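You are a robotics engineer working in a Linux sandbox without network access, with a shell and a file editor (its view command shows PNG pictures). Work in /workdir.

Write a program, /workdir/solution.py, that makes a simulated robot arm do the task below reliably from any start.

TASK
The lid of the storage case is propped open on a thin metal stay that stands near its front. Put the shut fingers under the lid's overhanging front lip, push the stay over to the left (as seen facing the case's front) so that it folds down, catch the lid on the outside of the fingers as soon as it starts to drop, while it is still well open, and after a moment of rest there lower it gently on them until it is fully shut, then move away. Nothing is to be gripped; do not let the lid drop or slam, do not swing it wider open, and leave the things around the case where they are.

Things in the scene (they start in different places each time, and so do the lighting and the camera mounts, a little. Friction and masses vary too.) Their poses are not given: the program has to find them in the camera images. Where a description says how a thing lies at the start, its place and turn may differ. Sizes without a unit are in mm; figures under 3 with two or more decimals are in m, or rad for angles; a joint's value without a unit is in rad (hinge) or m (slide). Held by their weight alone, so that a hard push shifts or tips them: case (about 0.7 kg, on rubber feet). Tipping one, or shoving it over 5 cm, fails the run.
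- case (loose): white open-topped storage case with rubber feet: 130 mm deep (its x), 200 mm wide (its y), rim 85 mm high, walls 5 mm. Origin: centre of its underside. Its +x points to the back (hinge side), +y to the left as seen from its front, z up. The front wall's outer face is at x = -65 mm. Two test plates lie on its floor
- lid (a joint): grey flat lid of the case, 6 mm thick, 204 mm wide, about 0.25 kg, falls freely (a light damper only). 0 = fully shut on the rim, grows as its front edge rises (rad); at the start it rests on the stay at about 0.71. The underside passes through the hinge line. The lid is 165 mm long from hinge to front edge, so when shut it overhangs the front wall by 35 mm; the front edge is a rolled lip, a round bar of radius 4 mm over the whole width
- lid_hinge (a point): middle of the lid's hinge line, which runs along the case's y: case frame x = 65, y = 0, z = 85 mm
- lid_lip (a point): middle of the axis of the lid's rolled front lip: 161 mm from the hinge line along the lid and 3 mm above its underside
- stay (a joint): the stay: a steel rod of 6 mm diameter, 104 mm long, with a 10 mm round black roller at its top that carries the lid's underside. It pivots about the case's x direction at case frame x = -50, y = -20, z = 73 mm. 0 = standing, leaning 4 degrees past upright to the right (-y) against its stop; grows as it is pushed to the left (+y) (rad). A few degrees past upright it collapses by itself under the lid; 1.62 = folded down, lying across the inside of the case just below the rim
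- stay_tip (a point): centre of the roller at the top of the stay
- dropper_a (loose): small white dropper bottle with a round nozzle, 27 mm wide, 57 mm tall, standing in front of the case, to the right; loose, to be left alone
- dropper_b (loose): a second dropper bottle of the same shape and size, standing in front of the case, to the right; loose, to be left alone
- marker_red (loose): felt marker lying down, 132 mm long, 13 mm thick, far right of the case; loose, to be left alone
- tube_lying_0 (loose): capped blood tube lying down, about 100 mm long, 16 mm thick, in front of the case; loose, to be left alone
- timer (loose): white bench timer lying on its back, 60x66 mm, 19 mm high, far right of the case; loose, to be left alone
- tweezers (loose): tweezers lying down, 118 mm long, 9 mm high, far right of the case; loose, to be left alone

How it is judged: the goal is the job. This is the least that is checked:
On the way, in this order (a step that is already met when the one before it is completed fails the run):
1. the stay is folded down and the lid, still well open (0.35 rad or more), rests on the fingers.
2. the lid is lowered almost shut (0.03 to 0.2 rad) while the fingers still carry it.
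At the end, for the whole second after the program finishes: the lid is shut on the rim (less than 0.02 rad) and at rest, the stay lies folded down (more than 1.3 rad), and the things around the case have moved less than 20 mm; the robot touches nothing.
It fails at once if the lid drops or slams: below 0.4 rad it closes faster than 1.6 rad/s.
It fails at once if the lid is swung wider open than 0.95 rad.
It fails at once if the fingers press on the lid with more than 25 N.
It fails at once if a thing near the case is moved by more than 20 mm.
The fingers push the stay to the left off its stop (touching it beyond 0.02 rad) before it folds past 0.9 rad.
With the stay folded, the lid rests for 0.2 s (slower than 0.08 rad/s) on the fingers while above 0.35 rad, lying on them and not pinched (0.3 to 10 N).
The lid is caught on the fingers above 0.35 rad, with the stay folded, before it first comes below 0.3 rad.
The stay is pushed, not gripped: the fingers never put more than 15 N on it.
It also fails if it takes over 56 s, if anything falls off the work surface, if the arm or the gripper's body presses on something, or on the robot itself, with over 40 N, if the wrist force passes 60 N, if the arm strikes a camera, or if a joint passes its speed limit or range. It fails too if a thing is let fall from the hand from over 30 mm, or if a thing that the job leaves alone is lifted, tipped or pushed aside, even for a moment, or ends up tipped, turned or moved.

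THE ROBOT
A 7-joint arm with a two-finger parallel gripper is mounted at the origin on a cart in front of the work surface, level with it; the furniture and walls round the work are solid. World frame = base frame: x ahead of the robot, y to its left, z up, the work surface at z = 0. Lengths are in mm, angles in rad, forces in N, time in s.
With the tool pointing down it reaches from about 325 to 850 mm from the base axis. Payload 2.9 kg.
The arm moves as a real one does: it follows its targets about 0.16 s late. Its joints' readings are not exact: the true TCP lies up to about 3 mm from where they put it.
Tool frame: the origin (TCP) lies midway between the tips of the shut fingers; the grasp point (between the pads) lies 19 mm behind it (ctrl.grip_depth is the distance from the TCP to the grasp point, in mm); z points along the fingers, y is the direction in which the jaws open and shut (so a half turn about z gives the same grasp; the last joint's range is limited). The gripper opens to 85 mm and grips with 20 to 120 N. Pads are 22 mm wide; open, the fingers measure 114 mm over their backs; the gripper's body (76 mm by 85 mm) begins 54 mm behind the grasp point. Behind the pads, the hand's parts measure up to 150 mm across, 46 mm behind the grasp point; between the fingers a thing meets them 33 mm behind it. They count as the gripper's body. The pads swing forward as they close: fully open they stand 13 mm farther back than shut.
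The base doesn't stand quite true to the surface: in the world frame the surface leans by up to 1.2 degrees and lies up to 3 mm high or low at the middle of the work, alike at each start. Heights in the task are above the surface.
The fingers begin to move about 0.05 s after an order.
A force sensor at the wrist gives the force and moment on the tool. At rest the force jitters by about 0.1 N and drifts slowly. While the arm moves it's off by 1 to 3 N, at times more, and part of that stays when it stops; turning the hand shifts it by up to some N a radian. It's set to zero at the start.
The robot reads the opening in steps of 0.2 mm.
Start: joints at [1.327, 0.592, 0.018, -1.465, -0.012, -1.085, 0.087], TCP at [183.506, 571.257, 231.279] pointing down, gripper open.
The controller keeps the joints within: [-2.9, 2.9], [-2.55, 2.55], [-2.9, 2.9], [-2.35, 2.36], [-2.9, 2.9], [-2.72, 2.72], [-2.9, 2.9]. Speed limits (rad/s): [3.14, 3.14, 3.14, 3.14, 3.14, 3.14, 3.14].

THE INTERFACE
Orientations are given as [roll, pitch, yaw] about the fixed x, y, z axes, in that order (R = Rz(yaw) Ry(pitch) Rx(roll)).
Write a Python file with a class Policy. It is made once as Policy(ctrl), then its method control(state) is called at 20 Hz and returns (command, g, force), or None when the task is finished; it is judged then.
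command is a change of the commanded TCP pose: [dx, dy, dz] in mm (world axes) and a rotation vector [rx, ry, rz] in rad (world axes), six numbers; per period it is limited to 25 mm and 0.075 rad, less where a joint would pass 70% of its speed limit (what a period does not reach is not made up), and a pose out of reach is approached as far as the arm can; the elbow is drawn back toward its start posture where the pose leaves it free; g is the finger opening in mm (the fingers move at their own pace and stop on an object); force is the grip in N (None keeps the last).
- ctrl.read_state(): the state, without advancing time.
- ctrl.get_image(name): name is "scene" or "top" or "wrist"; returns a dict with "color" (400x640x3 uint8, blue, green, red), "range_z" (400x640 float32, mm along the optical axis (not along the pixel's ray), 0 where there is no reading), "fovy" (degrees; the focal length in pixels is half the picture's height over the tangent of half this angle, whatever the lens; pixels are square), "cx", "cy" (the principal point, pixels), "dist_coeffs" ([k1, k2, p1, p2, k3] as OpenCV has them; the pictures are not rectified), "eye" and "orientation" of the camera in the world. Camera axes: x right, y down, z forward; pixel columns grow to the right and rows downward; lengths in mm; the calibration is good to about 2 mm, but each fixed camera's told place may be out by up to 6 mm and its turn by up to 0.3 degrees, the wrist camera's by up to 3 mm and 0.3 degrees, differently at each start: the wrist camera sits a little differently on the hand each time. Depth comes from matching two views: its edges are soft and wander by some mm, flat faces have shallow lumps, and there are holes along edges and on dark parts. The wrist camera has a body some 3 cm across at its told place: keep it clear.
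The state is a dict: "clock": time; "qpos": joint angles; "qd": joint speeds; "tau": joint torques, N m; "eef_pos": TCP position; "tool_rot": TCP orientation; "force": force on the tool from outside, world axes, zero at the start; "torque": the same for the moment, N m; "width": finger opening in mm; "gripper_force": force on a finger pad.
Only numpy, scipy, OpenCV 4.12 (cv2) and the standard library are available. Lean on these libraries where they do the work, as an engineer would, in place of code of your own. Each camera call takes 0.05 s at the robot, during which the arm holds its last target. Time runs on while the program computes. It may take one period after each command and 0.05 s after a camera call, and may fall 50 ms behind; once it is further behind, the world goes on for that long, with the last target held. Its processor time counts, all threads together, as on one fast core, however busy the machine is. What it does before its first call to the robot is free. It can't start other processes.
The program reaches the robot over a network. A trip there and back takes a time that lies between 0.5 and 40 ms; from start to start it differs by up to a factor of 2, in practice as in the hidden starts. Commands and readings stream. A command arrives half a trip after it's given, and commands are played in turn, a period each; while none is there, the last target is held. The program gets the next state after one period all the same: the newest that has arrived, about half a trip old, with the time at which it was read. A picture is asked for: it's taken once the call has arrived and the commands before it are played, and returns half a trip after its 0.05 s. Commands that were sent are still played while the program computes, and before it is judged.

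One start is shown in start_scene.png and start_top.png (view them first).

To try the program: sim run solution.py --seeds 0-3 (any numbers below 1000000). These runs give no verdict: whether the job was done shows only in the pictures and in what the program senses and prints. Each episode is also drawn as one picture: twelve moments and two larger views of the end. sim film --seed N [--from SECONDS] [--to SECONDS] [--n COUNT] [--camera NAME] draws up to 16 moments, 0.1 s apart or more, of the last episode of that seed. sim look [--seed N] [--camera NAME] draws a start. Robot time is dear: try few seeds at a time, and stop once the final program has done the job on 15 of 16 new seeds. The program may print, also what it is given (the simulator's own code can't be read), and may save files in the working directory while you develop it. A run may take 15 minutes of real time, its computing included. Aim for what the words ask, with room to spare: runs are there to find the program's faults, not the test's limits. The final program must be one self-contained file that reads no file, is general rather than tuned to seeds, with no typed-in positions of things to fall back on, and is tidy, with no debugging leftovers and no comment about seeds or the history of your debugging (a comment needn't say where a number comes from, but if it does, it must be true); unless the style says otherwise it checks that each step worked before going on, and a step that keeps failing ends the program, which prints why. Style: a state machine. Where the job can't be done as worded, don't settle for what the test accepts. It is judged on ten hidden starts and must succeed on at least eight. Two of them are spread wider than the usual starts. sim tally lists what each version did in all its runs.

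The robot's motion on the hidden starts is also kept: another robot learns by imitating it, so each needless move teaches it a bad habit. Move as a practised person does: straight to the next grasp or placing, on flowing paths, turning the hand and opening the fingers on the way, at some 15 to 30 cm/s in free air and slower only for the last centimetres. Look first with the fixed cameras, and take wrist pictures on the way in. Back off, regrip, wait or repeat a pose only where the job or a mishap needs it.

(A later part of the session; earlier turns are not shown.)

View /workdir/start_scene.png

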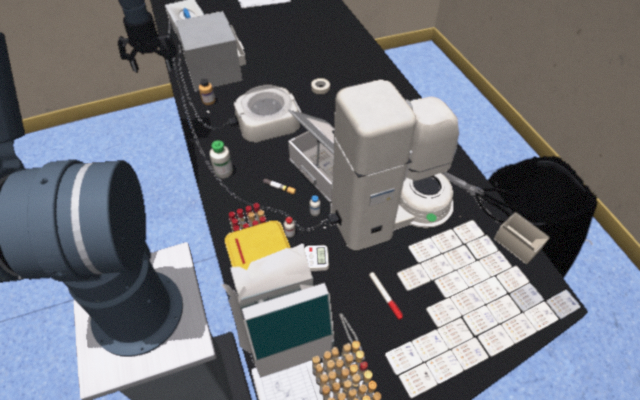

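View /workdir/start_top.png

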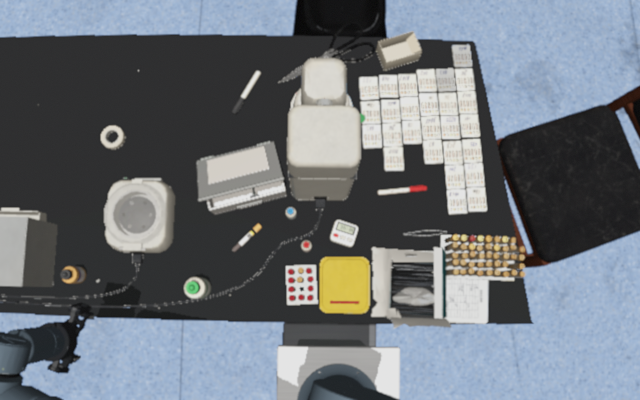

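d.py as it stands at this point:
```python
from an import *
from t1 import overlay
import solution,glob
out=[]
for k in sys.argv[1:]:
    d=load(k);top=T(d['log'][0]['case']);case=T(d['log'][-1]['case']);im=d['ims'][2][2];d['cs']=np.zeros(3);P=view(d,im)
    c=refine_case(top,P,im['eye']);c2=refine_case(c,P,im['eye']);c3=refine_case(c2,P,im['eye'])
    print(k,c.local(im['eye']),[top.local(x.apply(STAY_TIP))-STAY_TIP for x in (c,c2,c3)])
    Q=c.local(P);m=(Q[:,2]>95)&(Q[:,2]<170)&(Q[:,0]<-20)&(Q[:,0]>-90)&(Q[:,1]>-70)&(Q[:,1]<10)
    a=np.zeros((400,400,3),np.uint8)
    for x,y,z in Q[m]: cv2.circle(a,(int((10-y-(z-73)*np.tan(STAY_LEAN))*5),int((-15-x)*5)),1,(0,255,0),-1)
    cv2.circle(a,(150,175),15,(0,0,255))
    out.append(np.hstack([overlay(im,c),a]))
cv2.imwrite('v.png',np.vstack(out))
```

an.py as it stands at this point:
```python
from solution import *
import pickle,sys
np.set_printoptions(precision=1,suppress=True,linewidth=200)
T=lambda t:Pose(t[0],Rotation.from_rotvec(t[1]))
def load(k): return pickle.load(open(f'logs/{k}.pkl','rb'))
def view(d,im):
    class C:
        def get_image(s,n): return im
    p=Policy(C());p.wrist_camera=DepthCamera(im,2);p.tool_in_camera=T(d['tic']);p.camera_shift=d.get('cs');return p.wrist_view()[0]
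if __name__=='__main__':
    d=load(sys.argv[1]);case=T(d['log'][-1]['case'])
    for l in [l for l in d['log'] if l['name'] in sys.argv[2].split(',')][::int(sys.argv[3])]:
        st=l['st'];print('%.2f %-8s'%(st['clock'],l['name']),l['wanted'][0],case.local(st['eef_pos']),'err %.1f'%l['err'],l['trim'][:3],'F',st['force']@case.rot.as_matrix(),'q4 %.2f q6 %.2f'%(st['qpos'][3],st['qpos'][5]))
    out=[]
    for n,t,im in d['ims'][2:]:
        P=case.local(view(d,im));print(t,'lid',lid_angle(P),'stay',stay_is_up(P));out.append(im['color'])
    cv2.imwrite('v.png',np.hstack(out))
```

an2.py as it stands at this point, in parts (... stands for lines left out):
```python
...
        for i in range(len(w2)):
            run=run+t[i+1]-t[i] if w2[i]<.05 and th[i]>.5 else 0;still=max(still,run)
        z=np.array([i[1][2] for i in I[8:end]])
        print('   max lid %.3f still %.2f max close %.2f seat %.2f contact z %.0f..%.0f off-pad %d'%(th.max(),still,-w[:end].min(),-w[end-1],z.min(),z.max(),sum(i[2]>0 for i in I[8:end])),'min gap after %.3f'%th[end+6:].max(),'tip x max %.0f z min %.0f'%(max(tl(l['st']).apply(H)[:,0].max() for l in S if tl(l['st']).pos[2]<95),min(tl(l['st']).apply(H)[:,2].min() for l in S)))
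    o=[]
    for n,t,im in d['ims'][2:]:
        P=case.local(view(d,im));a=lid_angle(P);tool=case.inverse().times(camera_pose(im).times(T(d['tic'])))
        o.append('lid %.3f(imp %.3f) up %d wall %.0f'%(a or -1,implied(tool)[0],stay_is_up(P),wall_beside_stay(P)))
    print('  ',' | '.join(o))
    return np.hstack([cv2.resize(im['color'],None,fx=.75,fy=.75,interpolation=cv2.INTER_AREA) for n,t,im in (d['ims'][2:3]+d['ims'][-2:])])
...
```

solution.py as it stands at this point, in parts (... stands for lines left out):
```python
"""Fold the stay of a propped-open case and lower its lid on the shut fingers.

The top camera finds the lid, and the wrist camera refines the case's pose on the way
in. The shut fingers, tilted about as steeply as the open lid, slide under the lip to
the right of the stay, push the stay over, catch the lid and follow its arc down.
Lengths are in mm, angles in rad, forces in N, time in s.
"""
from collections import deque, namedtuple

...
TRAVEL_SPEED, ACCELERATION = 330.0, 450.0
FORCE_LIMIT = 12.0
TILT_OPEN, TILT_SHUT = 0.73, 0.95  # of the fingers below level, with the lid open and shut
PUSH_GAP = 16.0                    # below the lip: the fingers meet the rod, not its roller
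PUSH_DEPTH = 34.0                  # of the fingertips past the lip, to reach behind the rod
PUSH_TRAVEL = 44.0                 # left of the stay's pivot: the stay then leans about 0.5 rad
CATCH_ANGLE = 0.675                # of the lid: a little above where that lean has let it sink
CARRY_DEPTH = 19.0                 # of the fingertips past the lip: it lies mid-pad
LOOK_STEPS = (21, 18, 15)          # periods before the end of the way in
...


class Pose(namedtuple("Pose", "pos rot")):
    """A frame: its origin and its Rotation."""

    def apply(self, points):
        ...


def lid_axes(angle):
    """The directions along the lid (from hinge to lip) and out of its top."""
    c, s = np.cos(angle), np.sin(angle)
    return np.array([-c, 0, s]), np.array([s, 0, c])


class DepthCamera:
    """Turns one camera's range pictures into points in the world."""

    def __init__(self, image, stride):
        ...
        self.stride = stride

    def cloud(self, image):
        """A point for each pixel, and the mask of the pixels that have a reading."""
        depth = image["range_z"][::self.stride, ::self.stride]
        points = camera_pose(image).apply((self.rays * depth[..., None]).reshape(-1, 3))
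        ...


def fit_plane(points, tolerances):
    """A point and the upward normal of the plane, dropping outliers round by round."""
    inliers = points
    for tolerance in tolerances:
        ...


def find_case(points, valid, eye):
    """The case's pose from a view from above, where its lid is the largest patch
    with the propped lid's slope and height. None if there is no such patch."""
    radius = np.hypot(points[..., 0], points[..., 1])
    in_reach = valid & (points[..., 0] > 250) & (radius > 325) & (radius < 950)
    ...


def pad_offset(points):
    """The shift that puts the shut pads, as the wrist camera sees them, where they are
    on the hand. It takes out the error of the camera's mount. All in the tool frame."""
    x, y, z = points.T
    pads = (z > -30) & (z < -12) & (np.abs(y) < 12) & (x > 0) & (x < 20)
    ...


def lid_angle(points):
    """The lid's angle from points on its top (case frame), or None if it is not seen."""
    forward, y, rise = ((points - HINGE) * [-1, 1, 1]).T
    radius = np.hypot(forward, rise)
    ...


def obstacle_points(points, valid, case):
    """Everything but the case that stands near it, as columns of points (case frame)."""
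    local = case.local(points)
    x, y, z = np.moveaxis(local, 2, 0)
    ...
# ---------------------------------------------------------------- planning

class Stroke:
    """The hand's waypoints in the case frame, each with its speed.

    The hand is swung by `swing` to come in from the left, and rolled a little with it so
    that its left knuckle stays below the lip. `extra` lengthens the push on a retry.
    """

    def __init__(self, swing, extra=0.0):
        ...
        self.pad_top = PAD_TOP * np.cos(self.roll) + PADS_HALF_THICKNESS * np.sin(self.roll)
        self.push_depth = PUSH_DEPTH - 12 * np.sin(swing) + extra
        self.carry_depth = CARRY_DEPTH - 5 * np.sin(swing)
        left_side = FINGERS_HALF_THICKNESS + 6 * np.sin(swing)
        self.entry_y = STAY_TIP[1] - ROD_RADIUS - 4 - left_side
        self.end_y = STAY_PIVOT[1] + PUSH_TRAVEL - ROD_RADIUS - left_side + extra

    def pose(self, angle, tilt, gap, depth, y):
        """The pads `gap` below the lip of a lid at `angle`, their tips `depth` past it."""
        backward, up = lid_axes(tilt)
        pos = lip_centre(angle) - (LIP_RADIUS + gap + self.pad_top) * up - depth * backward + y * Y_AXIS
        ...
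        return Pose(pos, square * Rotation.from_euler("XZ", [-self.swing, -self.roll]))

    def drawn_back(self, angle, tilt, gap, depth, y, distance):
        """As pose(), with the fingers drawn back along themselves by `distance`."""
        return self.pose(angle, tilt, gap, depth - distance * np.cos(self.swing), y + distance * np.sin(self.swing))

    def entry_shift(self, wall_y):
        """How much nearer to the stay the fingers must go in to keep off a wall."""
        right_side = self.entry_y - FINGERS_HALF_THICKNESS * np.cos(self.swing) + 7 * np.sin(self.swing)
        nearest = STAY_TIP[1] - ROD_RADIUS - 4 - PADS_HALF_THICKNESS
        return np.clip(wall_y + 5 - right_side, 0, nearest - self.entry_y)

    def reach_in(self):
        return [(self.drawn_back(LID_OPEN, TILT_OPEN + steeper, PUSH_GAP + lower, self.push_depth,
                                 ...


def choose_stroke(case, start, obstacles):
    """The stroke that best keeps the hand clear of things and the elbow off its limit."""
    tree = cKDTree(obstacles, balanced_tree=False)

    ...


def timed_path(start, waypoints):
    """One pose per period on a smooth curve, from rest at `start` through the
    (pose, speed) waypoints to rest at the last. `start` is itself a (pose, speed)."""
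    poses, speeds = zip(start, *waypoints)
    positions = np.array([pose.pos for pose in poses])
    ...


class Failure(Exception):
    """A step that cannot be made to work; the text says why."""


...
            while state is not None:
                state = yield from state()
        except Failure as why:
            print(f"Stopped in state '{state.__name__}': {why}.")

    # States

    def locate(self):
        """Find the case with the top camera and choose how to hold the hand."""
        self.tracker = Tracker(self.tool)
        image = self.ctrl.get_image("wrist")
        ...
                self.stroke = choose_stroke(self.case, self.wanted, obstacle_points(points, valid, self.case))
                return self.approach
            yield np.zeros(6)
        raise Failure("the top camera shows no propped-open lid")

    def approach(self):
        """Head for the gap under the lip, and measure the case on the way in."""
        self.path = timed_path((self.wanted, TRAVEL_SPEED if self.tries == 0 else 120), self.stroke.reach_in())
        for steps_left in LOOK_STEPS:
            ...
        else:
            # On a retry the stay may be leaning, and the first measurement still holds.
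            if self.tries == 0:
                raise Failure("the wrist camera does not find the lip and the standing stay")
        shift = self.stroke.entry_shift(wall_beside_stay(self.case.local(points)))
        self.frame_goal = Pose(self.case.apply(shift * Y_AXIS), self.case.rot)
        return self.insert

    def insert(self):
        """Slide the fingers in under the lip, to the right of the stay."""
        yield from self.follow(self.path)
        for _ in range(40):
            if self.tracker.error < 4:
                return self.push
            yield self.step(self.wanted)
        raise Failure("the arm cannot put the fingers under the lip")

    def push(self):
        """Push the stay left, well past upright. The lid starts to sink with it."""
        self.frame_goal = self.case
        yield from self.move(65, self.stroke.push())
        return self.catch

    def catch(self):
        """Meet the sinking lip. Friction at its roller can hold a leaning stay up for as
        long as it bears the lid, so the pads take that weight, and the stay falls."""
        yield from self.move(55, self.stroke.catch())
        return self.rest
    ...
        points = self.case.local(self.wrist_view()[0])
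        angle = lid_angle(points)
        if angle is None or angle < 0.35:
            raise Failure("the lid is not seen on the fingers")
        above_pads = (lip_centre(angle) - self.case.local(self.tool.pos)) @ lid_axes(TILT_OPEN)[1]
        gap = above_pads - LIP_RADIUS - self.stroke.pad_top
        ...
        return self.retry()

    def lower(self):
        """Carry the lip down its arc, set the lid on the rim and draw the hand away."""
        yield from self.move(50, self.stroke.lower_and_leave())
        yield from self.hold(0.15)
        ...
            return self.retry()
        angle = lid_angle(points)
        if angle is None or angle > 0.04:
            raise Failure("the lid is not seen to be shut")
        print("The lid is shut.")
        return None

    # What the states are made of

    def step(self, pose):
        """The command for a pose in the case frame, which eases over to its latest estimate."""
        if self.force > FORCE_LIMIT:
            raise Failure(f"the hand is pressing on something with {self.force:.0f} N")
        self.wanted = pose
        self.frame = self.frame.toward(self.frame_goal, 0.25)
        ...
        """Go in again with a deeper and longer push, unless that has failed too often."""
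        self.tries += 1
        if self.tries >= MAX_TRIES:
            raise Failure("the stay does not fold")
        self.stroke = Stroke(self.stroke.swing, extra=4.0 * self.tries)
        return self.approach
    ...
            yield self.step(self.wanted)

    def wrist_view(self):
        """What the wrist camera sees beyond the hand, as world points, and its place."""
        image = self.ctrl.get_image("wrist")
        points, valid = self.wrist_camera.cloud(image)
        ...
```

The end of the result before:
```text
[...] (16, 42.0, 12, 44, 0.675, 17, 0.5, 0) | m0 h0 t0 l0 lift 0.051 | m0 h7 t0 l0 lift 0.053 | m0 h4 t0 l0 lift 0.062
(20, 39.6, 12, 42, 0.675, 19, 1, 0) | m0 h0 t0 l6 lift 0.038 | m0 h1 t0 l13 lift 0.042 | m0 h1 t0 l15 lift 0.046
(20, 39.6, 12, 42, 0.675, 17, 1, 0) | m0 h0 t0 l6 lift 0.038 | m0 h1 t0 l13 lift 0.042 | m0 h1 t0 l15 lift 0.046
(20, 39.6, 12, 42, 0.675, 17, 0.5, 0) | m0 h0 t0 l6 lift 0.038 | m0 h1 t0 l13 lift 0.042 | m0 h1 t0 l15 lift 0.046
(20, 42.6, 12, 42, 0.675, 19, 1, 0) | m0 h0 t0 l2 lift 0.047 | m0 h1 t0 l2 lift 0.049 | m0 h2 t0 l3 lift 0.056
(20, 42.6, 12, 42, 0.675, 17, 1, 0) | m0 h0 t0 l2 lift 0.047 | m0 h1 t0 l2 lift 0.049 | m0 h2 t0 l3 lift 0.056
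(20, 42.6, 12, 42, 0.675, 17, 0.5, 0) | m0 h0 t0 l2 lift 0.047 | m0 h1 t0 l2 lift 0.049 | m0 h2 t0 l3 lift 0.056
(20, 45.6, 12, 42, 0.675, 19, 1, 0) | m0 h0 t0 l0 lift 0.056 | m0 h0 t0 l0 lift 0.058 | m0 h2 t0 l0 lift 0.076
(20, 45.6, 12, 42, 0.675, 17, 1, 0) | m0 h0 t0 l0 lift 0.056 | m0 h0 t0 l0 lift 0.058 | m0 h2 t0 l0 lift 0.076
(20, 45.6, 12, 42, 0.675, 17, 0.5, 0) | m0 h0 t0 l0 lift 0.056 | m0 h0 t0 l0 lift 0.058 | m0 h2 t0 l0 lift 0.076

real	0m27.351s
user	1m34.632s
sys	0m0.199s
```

```bash
cd /workdir; python3 - <<'E'
import re
s=open('solution.py').read()
s=s.replace("PUSH_GAP = 16.0 ","PUSH_GAP = 18.0 ").replace("PUSH_DEPTH = 34.0 ","PUSH_DEPTH = 42.0 ").replace("PUSH_TRAVEL = 44.0","PUSH_TRAVEL = 42.0")
s=s.replace("left_side = FINGERS_HALF_THICKNESS + 6 * np.sin(swing)","left_side = FINGERS_HALF_THICKNESS + 10 * np.sin(swing)")
s=s.replace("self.entry_y = STAY_TIP[1] - ROD_RADIUS - 4 - left_side","self.entry_y = STAY_TIP[1] - ROD_RADIUS - ENTRY_CLEARANCE - left_side")
s=s.replace("CATCH_ANGLE = 0.675","ENTRY_CLEARANCE = 7.0              # between the fingers and the rod on the way in\nCATCH_ANGLE = 0.675")
s=s.replace('''        nearest = STAY_TIP[1] - ROD_RADIUS - 4 - PADS_HALF_THICKNESS
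        return np.clip(wall_y + 5 - right_side, 0, nearest - self.entry_y)
''','''        wall_clearance = right_side - wall_y
        return np.clip((ENTRY_CLEARANCE - wall_clearance) / 2, 0, ENTRY_CLEARANCE - 2)
''').replace('''"""How much nearer to the stay the fingers must go in to keep off a wall."""''','''"""The shift to the left that centres the fingers between the stay and a near wall."""''')
open('solution.py','w').write(s)
E
echo "[(18,d,12,t,c,19,1,0) for d in (42,44) for t in (40,42,44) for c in (.675,)]" > g.txt; OMP_NUM_THREADS=1 python3 mc.py; python3 geo.py
```

```text
(18, 42, 12, 40, 0.675, 19, 1, 0) | m0 h0 t0 l3 lift 0.038 | m0 h0 t0 l6 lift 0.037 | m0 h2 t0 l9 lift 0.046
(18, 42, 12, 42, 0.675, 19, 1, 0) | m0 h0 t0 l2 lift 0.045 | m0 h1 t0 l4 lift 0.043 | m0 h1 t0 l2 lift 0.048
(18, 42, 12, 44, 0.675, 19, 1, 0) | m0 h0 t0 l0 lift 0.051 | m0 h3 t0 l2 lift 0.049 | m0 h1 t0 l2 lift 0.054
(18, 44, 12, 40, 0.675, 19, 1, 0) | m0 h0 t0 l2 lift 0.044 | m0 h1 t0 l2 lift 0.042 | m0 h2 t0 l1 lift 0.059
(18, 44, 12, 42, 0.675, 19, 1, 0) | m0 h0 t0 l0 lift 0.050 | m0 h3 t0 l0 lift 0.048 | m0 h3 t0 l0 lift 0.062
(18, 44, 12, 44, 0.675, 19, 1, 0) | m0 h0 t0 l0 lift 0.057 | m0 h3 t0 l0 lift 0.055 | m0 h3 t0 l0 lift 0.066
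flare 0.0 sw 0: | in -10 end 31 r81 x-1 k1 rise 28 lid 0.67 k0 | in -11 end 29 r85 x-1 k1 rise 27 lid 0.66 k0 | in -10 end 32 r77 x-1 k1 rise 30 lid 0.69 k0 | in -10 end 29 r84 x-1 k1 rise 27 lid 0.69 k0
flare 0.0 sw 10: | in -10 end 30 r80 x-2 k1 rise 28 lid 0.67 k0 | in -11 end 29 r84 x-2 k1 rise 27 lid 0.66 k0 | in -9 end 32 r76 x-2 k1 rise 30 lid 0.69 k0 | in -10 end 29 r84 x-1 k1 rise 27 lid 0.69 k0
flare 0.0 sw 20: | in -10 end 30 r79 x-1 k1 rise 28 lid 0.67 k0 | in -12 end 29 r83 x-1 k1 rise 27 lid 0.66 k0 | in -8 end 31 r75 x-1 k1 rise 29 lid 0.69 k0 | in -10 end 29 r82 x-1 k1 rise 27 lid 0.69 k0
flare 0.0 sw 30: | in -10 end 30 r77 x-1 k1 rise 28 lid 0.67 k0 | in -13 end 29 r81 x-1 k1 rise 27 lid 0.66 k0 | in -7 end 31 r73 x-1 k1 rise 29 lid 0.69 k0 | in -10 end 28 r80 x-1 k1 rise 27 lid 0.69 k0
flare 0.0 sw 40: | in -10 end 30 r86 x-1 k1 rise 28 lid 0.67 k0 | in -14 end 28 r80 x-1 k1 rise 26 lid 0.66 k0 | in 15 end 42 r107 x-3 k2 rise 29 lid 0.69 k0 | in -9 end 28 r89 x-1 k1 rise 27 lid 0.69 k0
flare 0.4 sw 0: | in -9 end 31 r81 x-1 k1 rise 28 lid 0.67 k0 | in -10 end 29 r85 x-1 k1 rise 27 lid 0.66 k0 | in -7 end 32 r77 x-1 k1 rise 30 lid 0.69 k0 | in -8 end 29 r84 x-1 k1 rise 27 lid 0.69 k0
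flare 0.4 sw 10: | in -8 end 30 r80 x-2 k1 rise 28 lid 0.67 k0 | in -11 end 29 r84 x-2 k1 rise 27 lid 0.66 k0 | in -6 end 32 r76 x-2 k1 rise 30 lid 0.69 k0 | in -8 end 29 r84 x-1 k1 rise 27 lid 0.69 k0
flare 0.4 sw 20: | in -8 end 31 r88 x-1 k1 rise 29 lid 0.67 k0 | in -11 end 29 r84 x-2 k1 rise 27 lid 0.66 k0 | in -4 end 32 r94 x-2 k1 rise 30 lid 0.69 k0 | in -7 end 29 r92 x-1 k1 rise 27 lid 0.69 k0
flare 0.4 sw 30: | in -7 end 32 r89 x-2 k1 rise 29 lid 0.67 k0 | in -12 end 29 r83 x-2 k1 rise 27 lid 0.66 k0 | in -2 end 34 r94 x-2 k1 rise 32 lid 0.69 k0 | in -7 end 30 r92 x-2 k1 rise 28 lid 0.69 k0
flare 0.4 sw 40: | in -5 end 34 r90 x-3 k1 rise 31 lid 0.67 k0 | in -12 end 30 r82 x-2 k1 rise 27 lid 0.66 k0 | in 15 end 42 r107 x-3 k2 rise 36 lid 0.69 k0 | in -5 end 32 r93 x-3 k1 rise 30 lid 0.69 k0
```

```bash
cd /workdir; cat > solution.py <<'E'
"""Fold the stay of a propped-open case and lower its lid on the shut fingers.

The top camera finds the lid, and the wrist camera refines the case's pose on the way
in. The shut fingers, tilted about as steeply as the open lid, slide under the lip to
the right of the stay, push the stay over, meet the sinking lip, rest, and carry it
down its arc. Lengths are in mm, angles in rad, forces in N, time in s.
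"""
from collections import deque, namedtuple

import cv2
import numpy as np
from scipy.interpolate import CubicSpline
from scipy.spatial import cKDTree
from scipy.spatial.transform import Rotation, RotationSpline

X_AXIS, Y_AXIS, Z_AXIS = np.eye(3)

# The case, in its own frame: x to the back, y to the left, z up.
HINGE = np.array([65.0, 0.0, 85.0])
FRONT_X, BACK_INSIDE_X, RIM_Z = -65.0, 60.0, 85.0
LID_OPEN, LID_HALF_WIDTH, LID_THICKNESS = 0.71, 102.0, 6.0
LIP_ALONG, LIP_ABOVE, LIP_RADIUS = 161.0, 3.0, 4.0
STAY_PIVOT = np.array([-50.0, -20.0, 73.0])
STAY_LENGTH, STAY_LEAN, ROD_RADIUS = 104.0, np.radians(4), 3.0
STAY_TIP = STAY_PIVOT + STAY_LENGTH * np.array([0, -np.sin(STAY_LEAN), np.cos(STAY_LEAN)])

# The shut hand, in the tool frame. Tool x is the camera's side, which is kept uppermost.
PAD_TOP, PADS_HALF_THICKNESS, FINGERS_HALF_THICKNESS = 11.0, 7.5, 14.5
HAND_SPHERES = np.array([  # x, y, z, radius
    [0, 0, -15, 15], [0, -18, -48, 16], [0, 18, -48, 16], [0, -36, -68, 18], [0, 36, -68, 18],
    [0, -48, -92, 20], [0, 48, -92, 20], [0, 0, -105, 46], [0, 0, -150, 46], [0, 0, -200, 50],
    [0, 0, -260, 55], [67, -15, -142, 26]], float)

# The arm. Its elbow runs out of travel when the wrist comes too near the shoulder.
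SHOULDER, WRIST_IN_TOOL = np.array([0.0, 0.0, 371.0]), np.array([0.0, 0.0, -359.0])
EASY_WRIST_DISTANCE = 330.0

# The stroke.
TILT_OPEN, TILT_SHUT = 0.73, 0.95  # of the fingers below level, with the lid open and shut
ENTRY_CLEARANCE = 7.0              # between the fingers and the rod on the way in
PUSH_GAP = 18.0                    # below the lip: the fingers meet the rod, not its roller
PUSH_DEPTH = 43.0                  # of the fingertips past the lip: the rod lies on a finger's back
PUSH_TRAVEL = 42.0                 # left of the stay's pivot: the stay then leans about 0.5 rad
CATCH_ANGLE = 0.675                # of the lid: a little above where that lean lets it sink
CARRY_DEPTH = 19.0                 # of the fingertips past the lip: it lies mid-pad

PERIOD = 0.05
TRAVEL_SPEED, ACCELERATION = 330.0, 450.0
LOOK_STEPS = (22, 19, 16)          # periods before the end of the way in
GRIP_FORCE, FORCE_LIMIT = 40.0, 14.0
MAX_TRIES = 3


class Pose(namedtuple("Pose", "pos rot")):
    """A frame: its origin and its Rotation."""

    def apply(self, points):
        return points @ self.rot.as_matrix().T + self.pos

    def local(self, points):
        return (points - self.pos) @ self.rot.as_matrix()

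    def times(self, other):
        return Pose(self.apply(other.pos), self.rot * other.rot)

    def inverse(self):
        return Pose(self.local(np.zeros(3)), self.rot.inv())

    def shifted_left(self, distance):
        return Pose(self.apply(distance * Y_AXIS), self.rot)

    def toward(self, other, share):
        turn = Rotation.from_rotvec(share * (other.rot * self.rot.inv()).as_rotvec())
        return Pose(self.pos + share * (other.pos - self.pos), turn * self.rot)


def lid_axes(angle):
    """The directions along the lid (from hinge to lip) and out of its top."""
    c, s = np.cos(angle), np.sin(angle)
    return np.array([-c, 0, s]), np.array([s, 0, c])


def lip_centre(angle):
    along, up = lid_axes(angle)
    return HINGE + LIP_ALONG * along + LIP_ABOVE * up


# ---------------------------------------------------------------- seeing

def camera_pose(image):
    return Pose(np.asarray(image["eye"], float), Rotation.from_euler("xyz", image["orientation"]))


class DepthCamera:
    """Turns one camera's range pictures into points in the world."""

    def __init__(self, image, stride):
        height, width = image["range_z"].shape
        focal = height / 2 / np.tan(np.radians(image["fovy"]) / 2)
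        matrix = np.array([[focal, 0, image["cx"]], [0, focal, image["cy"]], [0, 0, 1]])
        pixels = np.dstack(np.meshgrid(np.arange(0.0, width, stride), np.arange(0.0, height, stride)))
        flat = cv2.undistortPoints(pixels.reshape(-1, 1, 2), matrix, np.asarray(image["dist_coeffs"], float))
        self.rays = np.dstack([flat.reshape(pixels.shape), np.ones(pixels.shape[:2])])
        self.stride = stride

    def cloud(self, image):
        """A point for each pixel, and the mask of the pixels that have a reading."""
        depth = image["range_z"][::self.stride, ::self.stride]
        points = camera_pose(image).apply((self.rays * depth[..., None]).reshape(-1, 3))
        return points.reshape(self.rays.shape), depth > 0


def fit_plane(points, tolerances):
    """A point and the upward normal of the plane, dropping outliers round by round."""
    inliers = points
    for tolerance in tolerances:
        centre = inliers.mean(axis=0)
        normal = np.linalg.eigh(np.cov(inliers.T))[1][:, 0]
        inliers = points[np.abs((points - centre) @ normal) < tolerance]
    return centre, normal * np.sign(normal[2])


def highest_cluster(values, count):
    """The middle of the highest 5 mm stretch that holds `count` values, or None."""
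    values = np.sort(values)
    crowd = np.searchsorted(values, values + 2.5) - np.searchsorted(values, values - 2.5)
    if not np.any(crowd >= count):
        return None
    middle = values[crowd >= count][-1]
    for _ in range(3):
        middle = np.median(values[np.abs(values - middle) < 4])
    return middle


def find_case(points, valid, eye):
    """The case's pose from a view from above, where its lid is the largest patch
    with the propped lid's slope and height. None if there is no such patch."""
    radius = np.hypot(points[..., 0], points[..., 1])
    in_reach = valid & (points[..., 0] > 250) & (radius > 325) & (radius < 950)
    table, up = fit_plane(points[in_reach & (np.abs(points[..., 2]) < 30)][::5], (12, 8, 5, 5, 5))
    height = (points - table) @ up

    weight = cv2.GaussianBlur(valid.astype(float), (0, 0), 1.5)
    smooth = cv2.GaussianBlur(points * valid[..., None], (0, 0), 1.5) / (weight[..., None] + 1e-6)
    normals = np.cross(np.gradient(smooth, axis=0), np.gradient(smooth, axis=1))
    slope = np.arccos(np.clip(normals @ up / (np.linalg.norm(normals, axis=2) + 1e-9), -1, 1))
    mask = in_reach & (np.abs(slope - LID_OPEN) < 0.22) & (height > RIM_Z + 10) & (height < 215)
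    mask = cv2.morphologyEx(mask.astype(np.uint8), cv2.MORPH_CLOSE, np.ones((3, 3)))
    mask = cv2.morphologyEx(mask, cv2.MORPH_OPEN, np.ones((5, 5)))
    count, labels, stats, _ = cv2.connectedComponentsWithStats(mask)
    if count < 2 or stats[1:, cv2.CC_STAT_AREA].max() < 500:
        return None
    patch = valid & (labels == 1 + np.argmax(stats[1:, cv2.CC_STAT_AREA]))
    centre, normal = fit_plane(points[patch], (6, 5, 5))

    left = np.cross(up, normal)
    left /= np.linalg.norm(left)
    back = np.cross(left, up)
    rise = (centre - table) @ up
    ahead_of_hinge = (rise - RIM_Z - LID_THICKNESS / np.cos(LID_OPEN)) / np.tan(LID_OPEN)
    case = Pose(centre - rise * up + (ahead_of_hinge - HINGE[0]) * back,
                Rotation.from_matrix(np.column_stack([back, left, up])))

    # One end of the lid may be hidden. Slide a window of the lid's width along its plane
    # to cover the most rays that end on the plane and the fewest that pass through it.
    sight = points[valid] - eye
    to_plane = ((centre - eye) @ normal) / (sight @ normal)
    crossing = case.local(eye + sight * to_plane[:, None])
    beyond = (1 - to_plane) * np.linalg.norm(sight, axis=1)
    band = (np.abs(crossing[:, 2] - 150) < 25) & (np.abs(crossing[:, 1]) < 200) & (beyond > -20)
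    across, vote = crossing[band, 1], np.where(beyond[band] < 60, 1, -1)
    shifts = np.arange(-80.0, 81.0)
    score = (np.abs(across - shifts[:, None]) < LID_HALF_WIDTH) @ vote
    return case.shifted_left(shifts[np.argmax(score)])


def obstacle_points(points, valid, case):
    """Everything but the case that stands near it, as columns of points (case frame)."""
    local = case.local(points)
    x, y, z = np.moveaxis(local, 2, 0)
    height = np.where(valid, z, 0).astype(np.float32)
    steady = cv2.morphologyEx(height, cv2.MORPH_GRADIENT, np.ones((3, 3))) < 45
    own = (x > FRONT_X - 20) & (x < 85) & (np.abs(y) < LID_HALF_WIDTH + 15) & (z < 220)
    near = (x > -330) & (x < 30) & (np.abs(y) < 250)
    tops = local[::2, ::2][(valid & steady & near & ~own & (z > 25))[::2, ::2]]
    columns = np.vstack([tops - drop * Z_AXIS for drop in np.arange(0, 450, 20)])
    return columns[columns[:, 2] > 0]


def case_surface():
    """Points and normals on the propped-open case's lid, lip, front and inner back wall."""
    lines = []
    along, up = lid_axes(LID_OPEN)
    for z in np.arange(10, 80, 3):
        lines += [([FRONT_X, 0, z], -X_AXIS), ([BACK_INSIDE_X, 0, z], -X_AXIS)]
    for distance in np.arange(0, LIP_ALONG, 3):
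        underside = HINGE + distance * along
        lines += [(underside, -up), (underside + LID_THICKNESS * up, up)]
    for turn in np.linspace(0, 2 * np.pi, 16, endpoint=False):
        outward = lid_axes(turn)[1]
        lines.append((lip_centre(LID_OPEN) + LIP_RADIUS * outward, outward))
    points, normals = (np.array(column) for column in zip(*lines))
    across = np.outer(np.arange(-60, 100, 2.5), Y_AXIS)
    return (points[:, None] + across).reshape(-1, 3), np.repeat(normals, len(across), axis=0)


SURFACE_POINTS, SURFACE_NORMALS = case_surface()


def refine_case(case, points, eye):
    """The case's pose from wrist-camera points, or None if the lip or the standing stay
    is not among them. Point-to-plane ICP gives all but y, which the stay gives."""
    facing = np.sum((case.local(eye) - SURFACE_POINTS) * SURFACE_NORMALS, axis=1) > 0
    model, normals = SURFACE_POINTS[facing], SURFACE_NORMALS[facing]
    tree = cKDTree(model)
    lip = lip_centre(LID_OPEN)

    x, y, z = case.local(points).T
    boxed = (x > -95) & (x < 85) & (y > -35) & (y < 75) & (z > 20) & (z < 220)
    near_lip = (x < -25) & (z > 150)
    sample = np.vstack([points[boxed & near_lip], points[boxed & ~near_lip][::6]])

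    damping = np.diag([1, 1e6, 1, 2e5, 2e6, 1e4])
    for gate in (24, 18, 12, 8, 6, 5, 4, 4, 3, 3):
        seen = case.local(sample)
        distance, index = tree.query(seen, distance_upper_bound=gate)
        seen, index = seen[np.isfinite(distance)], index[np.isfinite(distance)]
        residual = np.sum((seen - model[index]) * normals[index], axis=1)
        jacobian = np.hstack([normals[index], np.cross(seen - lip, normals[index])])
        weighted = jacobian.T / (1 + (3 * residual / gate) ** 2)
        step = np.linalg.solve(weighted @ jacobian + damping, weighted @ residual)
        turn = Rotation.from_rotvec(step[3:])
        case = case.times(Pose(step[:3] + lip - turn.apply(lip), turn))
    if np.sum(np.linalg.norm((seen - lip)[:, ::2], axis=1) < LIP_RADIUS + 3) < 60:
        return None

    x, y, z = (case.local(points) - STAY_PIVOT).T
    off_rod = y + z * np.tan(STAY_LEAN)
    rod_front = (x > -ROD_RADIUS - 3) & (x < 1) & (z > 22) & (z < 95) & (np.abs(off_rod) < 25)
    found = highest_cluster(off_rod[rod_front], 20)
    if found is None:
        return None
    to_eye = (case.local(eye) - STAY_TIP)[:2]
    return case.shifted_left(found - 0.8 * ROD_RADIUS * to_eye[1] / np.linalg.norm(to_eye))


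def pad_offset(points):
    """The shift that puts the shut pads, as the wrist camera sees them, where they are
    on the hand. It takes out the error of the camera's mount. All in the tool frame."""
    x, y, z = points.T
    pads = (z > -30) & (z < -12) & (np.abs(y) < 12) & (x > 0) & (x < 20)
    if pads.sum() < 50:
        return np.zeros(3)
    top = np.percentile(x[pads], 75)
    middle = np.percentile(y[pads & (x > top - 2)], [5, 95]).mean()
    return np.clip([PAD_TOP - top, -middle, 0], -4, 4)


def wall_beside_stay(points):
    """The y of the nearest thing to the right of where the fingers go in (case frame)."""
    x, y, z = points.T
    beside = (x > -65) & (x < -35) & (y < STAY_TIP[1] - 12) & (z > 125) & (z < 165)
    found = highest_cluster(y[beside], 60)
    return -np.inf if found is None else found


def lid_angle(points):
    """The lid's angle from points on its top (case frame), or None if it is not seen."""
    forward, y, rise = ((points - HINGE) * [-1, 1, 1]).T
    radius = np.hypot(forward, rise)
    on_lid = (radius > 70) & (radius < 135) & (y > -30) & (y < 85) & (forward > 0) & (rise > 0)
    if on_lid.sum() < 100:
        return None
    return np.median(np.arctan2(rise, forward)[on_lid] - np.arcsin(LID_THICKNESS / radius[on_lid]))


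def stay_lean(points):
    """How far left of upright a rod is seen standing out of the case (case frame
    points), or None if none is seen."""
    x, y, z = (points - STAY_PIVOT).T
    radius = np.hypot(y, z)
    swept = (np.abs(x) < 5.5) & (z > 30) & (radius < 95)
    leans = np.arange(-STAY_LEAN, 0.8, 0.03)
    off_axis = radius[swept] * (np.arctan2(y, z)[swept] - leans[:, None])
    votes = np.sum(np.abs(off_axis) < ROD_RADIUS + 1, axis=1)
    return leans[np.argmax(votes)] if votes.max() >= 35 else None


# ---------------------------------------------------------------- planning

class Stroke:
    """The hand's waypoints in the case frame, each with its speed.

    The hand is swung by `swing` to come in from the left, and rolled a little with it so
    that its left knuckle stays below the lip. `extra` adds to the push on a retry.
    """

    def __init__(self, swing, extra=0.0):
        self.swing = swing
        self.roll = 0.25 * np.sin(swing)
        self.pad_top = PAD_TOP * np.cos(self.roll) + PADS_HALF_THICKNESS * np.sin(self.roll)
        self.push_depth = PUSH_DEPTH - 14 * np.sin(swing) + extra / 2
        self.carry_depth = CARRY_DEPTH - 5 * np.sin(swing)
        to_rod_axis = FINGERS_HALF_THICKNESS + 10 * np.sin(swing) + ROD_RADIUS
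        self.entry_y = STAY_TIP[1] - ENTRY_CLEARANCE - to_rod_axis
        self.end_y = STAY_PIVOT[1] + PUSH_TRAVEL - to_rod_axis + extra

    def pose(self, angle, tilt, gap, depth, y):
        """The pads `gap` below the lip of a lid at `angle`, their tips `depth` past it."""
        backward, up = lid_axes(tilt)
        pos = lip_centre(angle) - (LIP_RADIUS + gap + self.pad_top) * up - depth * backward + y * Y_AXIS
        square = Rotation.from_matrix(np.column_stack([up, -Y_AXIS, -backward]))
        return Pose(pos, square * Rotation.from_euler("XZ", [-self.swing, -self.roll]))

    def drawn_back(self, angle, tilt, gap, depth, y, distance):
        """As pose(), with the fingers drawn back along themselves by `distance`."""
        return self.pose(angle, tilt, gap, depth - distance * np.cos(self.swing), y + distance * np.sin(self.swing))

    def entry_shift(self, wall_y):
        """The shift to the left that centres the fingers between the stay and a near wall."""
        right_side = self.entry_y - FINGERS_HALF_THICKNESS * np.cos(self.swing) + 7 * np.sin(self.swing)
        return np.clip((ENTRY_CLEARANCE - (right_side - wall_y)) / 2, 0, ENTRY_CLEARANCE - 2)

    def reach_in(self):
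        return [(self.drawn_back(LID_OPEN, TILT_OPEN + steeper, PUSH_GAP + lower, self.push_depth,
                                 self.entry_y, distance), speed)
                for steeper, lower, distance, speed in ((0.17, 6, 110, 145), (0.05, 2, 52, 100), (0, 0, 0, 45))]

    def push(self):
        return [(self.pose(LID_OPEN, TILT_OPEN, PUSH_GAP, self.push_depth, self.end_y), 70)]

    def catch(self):
        return [(self.pose(CATCH_ANGLE, TILT_OPEN, 0, self.carry_depth, self.end_y), 55)]

    def duck(self):
        """From the catch back down beside the leaning rod."""
        return [(self.pose(LID_OPEN, TILT_OPEN, PUSH_GAP, self.push_depth, self.end_y - 25), 55)]

    def back_out(self):
        return [(self.drawn_back(LID_OPEN, TILT_OPEN + 0.05, PUSH_GAP, self.push_depth, self.end_y, 75), 80)]

    def lower_and_leave(self):
        def carrying(angle):
            tilt = np.interp(angle, [0, CATCH_ANGLE], [TILT_SHUT, TILT_OPEN])
            return self.pose(angle, tilt, 0, self.carry_depth, self.end_y)

        arc = [(carrying(angle), speed) for angle, speed in
               ((0.55, 85), (0.4, 90), (0.25, 80), (0.13, 50), (0.04, 22))]
        away = [(self.drawn_back(0, TILT_SHUT + steeper, gap, self.carry_depth, self.end_y, distance), speed)
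                for steeper, gap, distance, speed in
                ((0, 3, 1, 20), (0, 9, 8, 45), (0.03, 14, 40, 150), (0.1, 16, 105, 180))]
        return arc + away


def timed_path(start, first_speed, waypoints):
    """One pose per period on a smooth curve, from rest at `start` through the
    (pose, speed) waypoints to rest at the last."""
    poses, speeds = zip((start, first_speed), *waypoints)
    positions = np.array([pose.pos for pose in poses])
    knots = np.r_[0, np.cumsum(np.linalg.norm(np.diff(positions, axis=0), axis=1) + 1e-3)]
    along = np.linspace(0, knots[-1], 400)
    speed = np.minimum(np.sqrt(np.interp(along, knots, np.square(speeds))),
                       np.sqrt(2 * ACCELERATION * np.minimum(along, along[::-1])))
    times = np.r_[0, np.cumsum(2 * np.diff(along) / (speed[1:] + speed[:-1]))]
    samples = np.interp(np.arange(PERIOD, times[-1] + PERIOD, PERIOD), times, along)
    turns = RotationSpline(knots, Rotation.concatenate([pose.rot for pose in poses]))(samples)
    places = CubicSpline(knots, positions, bc_type="natural")(samples)
    return deque(Pose(place, turn) for place, turn in zip(places, turns))


def choose_stroke(case, start, obstacles):
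    """The stroke that best keeps the hand clear of things and the elbow off its limit."""
    tree = cKDTree(obstacles, balanced_tree=False)

    def cost(stroke):
        poses = list(timed_path(start, TRAVEL_SPEED, stroke.reach_in()))[::-4]
        poses += [pose for pose, _ in stroke.lower_and_leave()]
        wrists = case.apply(np.array([pose.apply(WRIST_IN_TOOL) for pose in poses]))
        cramp = max(0, EASY_WRIST_DISTANCE - np.linalg.norm(wrists - SHOULDER, axis=1).min())
        centres = np.array([pose.apply(HAND_SPHERES[:, :3]) for pose in poses])
        clearance = tree.query(centres, distance_upper_bound=90)[0].min(axis=0) - HAND_SPHERES[:, 3]
        crowding = np.maximum(0, 25 - clearance)
        return (stroke.swing / 0.25) ** 2 + (cramp / 12) ** 2 + np.sum((crowding / 7) ** 2)

    return min((Stroke(swing) for swing in np.radians(np.arange(0, 41, 5))), key=cost)


# ---------------------------------------------------------------- acting

class Tracker:
    """Turns wanted poses into commands. The arm trails its targets, so it is corrected
    only by its distance from the stretch of path that it was last given."""

    PROPORTIONAL, INTEGRAL = 0.35, np.repeat([0.07, 0.025], 3)
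    TRIM_BELOW_SPEED = 150.0

    def __init__(self, pose):
        self.sent = pose
        self.recent = deque([pose] * 9, maxlen=9)
        self.trim = np.zeros(6)
        self.error = 0.0

    def command(self, wanted, actual):
        trail = np.array([pose.pos for pose in self.recent])
        legs = np.diff(trail, axis=0)
        shares = np.sum((actual.pos - trail[:-1]) * legs, axis=1) / (np.sum(legs ** 2, axis=1) + 1e-9)
        shares = np.clip(shares, 0, 1)
        i = np.argmin(np.linalg.norm(trail[:-1] + shares[:, None] * legs - actual.pos, axis=1))
        nearest = self.recent[i].toward(self.recent[i + 1], shares[i])
        miss = np.r_[nearest.pos - actual.pos, (nearest.rot * actual.rot.inv()).as_rotvec()]
        self.error = np.linalg.norm(miss[:3])
        if np.linalg.norm(legs[-1]) < self.TRIM_BELOW_SPEED * PERIOD:
            self.trim += self.INTEGRAL * miss
        self.recent.append(wanted)

        target = Pose(wanted.pos + self.trim[:3] + self.PROPORTIONAL * miss[:3],
                      Rotation.from_rotvec(self.trim[3:]) * wanted.rot)
        move, turn = target.pos - self.sent.pos, (target.rot * self.sent.rot.inv()).as_rotvec()
        share = 1 / max(1, np.linalg.norm(move) / 24, np.linalg.norm(turn) / 0.072)
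        self.sent = self.sent.toward(target, share)
        return share * np.r_[move, turn]


class Failure(Exception):
    """A step that cannot be made to work; the text says why."""


class Policy:
    """The state machine: locate, approach, insert, push, catch, rest, lower, with duck and
    back_out for retries. Each state yields its commands and returns the next state."""

    def __init__(self, ctrl):
        self.ctrl = ctrl
        self.tries = 0
        self.camera_shift = None
        self.commands = self.run()

    def control(self, state):
        self.tool = Pose(np.asarray(state["eef_pos"], float), Rotation.from_euler("xyz", state["tool_rot"]))
        self.force = np.linalg.norm(state["force"])
        command = next(self.commands, None)
        return None if command is None else (command, 0.0, GRIP_FORCE)

    def run(self):
        state = self.locate
        try:
            while state is not None:
                state = yield from state()
        except Failure as why:
            print(f"Stopped in state '{state.__name__}': {why}.")

    # The states

    def locate(self):
        """Find the case with the top camera and choose how to hold the hand."""
        self.tracker = Tracker(self.tool)
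        image = self.ctrl.get_image("wrist")
        self.wrist_camera = DepthCamera(image, stride=2)
        self.tool_in_camera = camera_pose(image).inverse().times(self.tool)
        for _ in range(MAX_TRIES):
            image = self.ctrl.get_image("top")
            points, valid = DepthCamera(image, stride=1).cloud(image)
            self.case = find_case(points, valid, image["eye"])
            if self.case is not None:
                self.frame = self.frame_goal = self.case
                self.wanted = self.case.inverse().times(self.tool)
                self.stroke = choose_stroke(self.case, self.wanted, obstacle_points(points, valid, self.case))
                return self.approach
            yield np.zeros(6)
        raise Failure("the top camera shows no propped-open lid")

    def approach(self):
        """Head for the gap under the lip, and measure the case on the way in."""
        self.path = timed_path(self.wanted, TRAVEL_SPEED if self.tries == 0 else 120, self.stroke.reach_in())
        for steps_left in LOOK_STEPS:
            while len(self.path) > steps_left:
                yield self.step(self.path.popleft())
            points, eye = self.wrist_view()
            yield self.step(self.path.popleft())
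            case = refine_case(self.case, points, eye)
            if case is not None:
                self.case = case
                break
        else:
            # On a retry the stay may be leaning, and the first measurement still holds.
            if self.tries == 0:
                raise Failure("the wrist camera does not find the lip and the standing stay")
        self.frame_goal = self.case.shifted_left(self.stroke.entry_shift(wall_beside_stay(self.case.local(points))))
        return self.insert

    def insert(self):
        """Slide the fingers in under the lip, to the right of the stay."""
        yield from self.follow(self.path)
        for _ in range(40):
            if self.tracker.error < 6:
                return self.push
            yield self.step(self.wanted)
        raise Failure("the arm cannot put the fingers under the lip")

    def push(self):
        """Push the stay left, well past upright. The lid starts to sink with it."""
        self.frame_goal = self.case
        yield from self.move(70, self.stroke.push())
        return self.catch

    def catch(self):
        """Meet the sinking lip. Friction at its roller can hold a leaning stay up for as
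        long as it bears the lid, so the pads take that weight, and the stay falls."""
        yield from self.move(55, self.stroke.catch())
        return self.rest

    def rest(self):
        """Hold still, and check that the lid lies on the pads and the stay is gone."""
        yield from self.hold(0.55)
        points = self.case.local(self.wrist_view()[0])
        angle, lean = lid_angle(points), stay_lean(points)
        if angle is None or angle < 0.35:
            raise Failure("the lid is not seen on the fingers")
        above_tool = (lip_centre(angle) - self.case.local(self.tool.pos)) @ lid_axes(TILT_OPEN)[1]
        on_pads = above_tool - LIP_RADIUS - self.stroke.pad_top < 4
        if on_pads and lean is None:
            yield from self.hold(0.15)
            return self.lower
        missed = not on_pads and lean is not None and lean < 0.1
        return self.retry(self.back_out if missed else self.duck)

    def duck(self):
        """The stay leans but is still up: go back down beside it, staying under the lip."""
        yield from self.move(55, self.stroke.duck())
        return self.push

    def back_out(self):
        """The stay still stands and holds the lid: draw the fingers out to go in again."""
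        yield from self.move(60, self.stroke.back_out())
        return self.approach

    def lower(self):
        """Carry the lip down its arc, set the lid on the rim and draw the hand away."""
        yield from self.move(50, self.stroke.lower_and_leave())
        yield from self.hold(0.15)
        points = self.case.local(self.wrist_view()[0])
        if stay_lean(points) is not None:
            return self.retry(self.approach)
        angle = lid_angle(points)
        if angle is None or angle > 0.04:
            raise Failure("the lid is not seen to be shut")
        print("The lid is shut.")
        return None

    # What the states are made of

    def retry(self, state):
        """Go on in `state` with a deeper and longer push, unless that has failed too often."""
        self.tries += 1
        if self.tries >= MAX_TRIES:
            raise Failure("the stay does not fold")
        self.stroke = Stroke(self.stroke.swing, extra=6.0 * self.tries)
        return state

    def step(self, pose):
        """The command for a pose in the case frame, which eases over to its latest estimate."""
        if self.force > FORCE_LIMIT:
            raise Failure(f"the hand is pressing on something with {self.force:.0f} N")
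        self.wanted = pose
        self.frame = self.frame.toward(self.frame_goal, 0.25)
        return self.tracker.command(self.frame.times(pose), self.tool)

    def follow(self, path):
        while path:
            yield self.step(path.popleft())

    def move(self, first_speed, waypoints):
        yield from self.follow(timed_path(self.wanted, first_speed, waypoints))

    def hold(self, seconds):
        for _ in range(round(seconds / PERIOD)):
            yield self.step(self.wanted)

    def wrist_view(self):
        """What the wrist camera sees beyond the hand, as world points, and its place."""
        image = self.ctrl.get_image("wrist")
        points, valid = self.wrist_camera.cloud(image)
        tool = camera_pose(image).times(self.tool_in_camera)
        points = tool.local(points[valid])
        if self.camera_shift is None:
            self.camera_shift = pad_offset(points)
        points += self.camera_shift
        x, y, z = points.T
        hand = ((np.abs(x) < 24) & (z < 8) & (np.abs(y) < 18 - 0.8 * z)) | (z < -55)
        return tool.apply(points[~hand]), image["eye"]
E
sed -i "s/stay_is_up(P),wall/stay_lean(P),wall/; s/up %d wall/lean %s wall/" an2.py; sed -i "s/stay_is_up/stay_lean/" an.py
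sed -i "s/th\[end+6:\].max()/th[end+6:].max(initial=-1)/" an2.py
sed -i 's/^from part1/from solution/' t1.py
python3 d.py 597_191 646_198 574_217 567_295; OMP_NUM_THREADS=1 python3 - <<'E'
from an import *
import time,solution
def votes(points):
    x, y, z = (points - STAY_PIVOT).T
    radius = np.hypot(y, z)
    swept = (np.abs(x) < 5.5) & (z > 30) & (radius < 95)
    leans = np.arange(-STAY_LEAN, 0.8, 0.03)
    off_axis = radius[swept] * (np.arctan2(y, z)[swept] - leans[:, None])
    return int(np.sum(np.abs(off_axis) < ROD_RADIUS + 1, axis=1).max())
rng=np.random.default_rng(0)
for k in '597_191 646_198 574_217 567_295 632_235'.split():
    d=load(k);top=T(d['log'][0]['case']);im=d['ims'][2][2];P=view(d,im);t=time.time();c=refine_case(top,P,im['eye']);t=time.time()-t
    E=[]
    for i in range(40):
        r=refine_case(c.times(Pose(rng.uniform(-18,18,3),Rotation.from_rotvec(rng.uniform(-1,1,3)*[.01,.01,.06]))),P,im['eye'])
        E.append(np.full(3,99) if r is None else c.local(r.apply(STAY_TIP))-STAY_TIP)
    x,y,z=(c.local(P)-STAY_PIVOT).T;o=y+z*np.tan(STAY_LEAN);m=(x>-6)&(x<1)&(z>22)&(z<95)
    print(k,'%.3f'%t,np.abs(E).max(0),'wall',wall_beside_stay(c.local(P)),'rod n',(m&(abs(o)<3.5)).sum(),'left n',(m&(o>5)&(o<25)).sum(),'votes',[votes(c.local(view(d,i[2]))) for i in d['ims'][2:5]],[round(lid_angle(c.local(view(d,i[2]))),3) for i in d['ims'][2:5]])
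E
```

View /workdir/v.png

```text
597_191 [-114.9  104.7  332.3] [array([-13.1,   0.5,  -1. ]), array([-13.1,   0.5,  -1. ]), array([-13.1,   0.5,  -1. ])]
646_198 [-150.7  -18.1  374.5] [array([-3.6,  7. ,  0.5]), array([-3.5,  7.2,  0.5]), array([-3.5,  7.2,  0.5])]
574_217 [-151.7   33.7  349.6] [array([ 1.9, -2.7, 11.3]), array([ 1.9, -2.7, 11.3]), array([ 1.9, -2.7, 11.3])]
567_295 [-154.5   33.7  376.1] [array([ 0.5, -1.7,  1.7]), array([ 0.5, -1.6,  1.7]), array([ 0.5, -1.7,  1.7])]
597_191 0.038 [0.3 0.1 0.1] wall -55.40868773509749 rod n 146 left n 0 votes [158, 71, 0] [np.float64(0.712), np.float64(0.676), np.float64(0.012)]
646_198 0.039 [0.4 0.7 0.2] wall -90.99883262179972 rod n 76 left n 0 votes [84, 7, 0] [np.float64(0.714), np.float64(0.675), np.float64(0.002)]
574_217 0.048 [0.1 0.3 0.1] wall -94.66643581205311 rod n 105 left n 0 votes [108, 2, 0] [np.float64(0.713), np.float64(0.68), np.float64(0.008)]
567_295 0.040 [0.2 0.4 0.2] wall -155.71152658837062 rod n 75 left n 0 votes [84, 6, 0] [np.float64(0.714), np.float64(0.676), np.float64(0.008)]
632_235 0.029 [0.1 0.4 0.1] wall -106.62749089360109 rod n 67 left n 0 votes [66, 5, 0] [np.float64(0.714), np.float64(0.67), np.float64(0.007)]
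```

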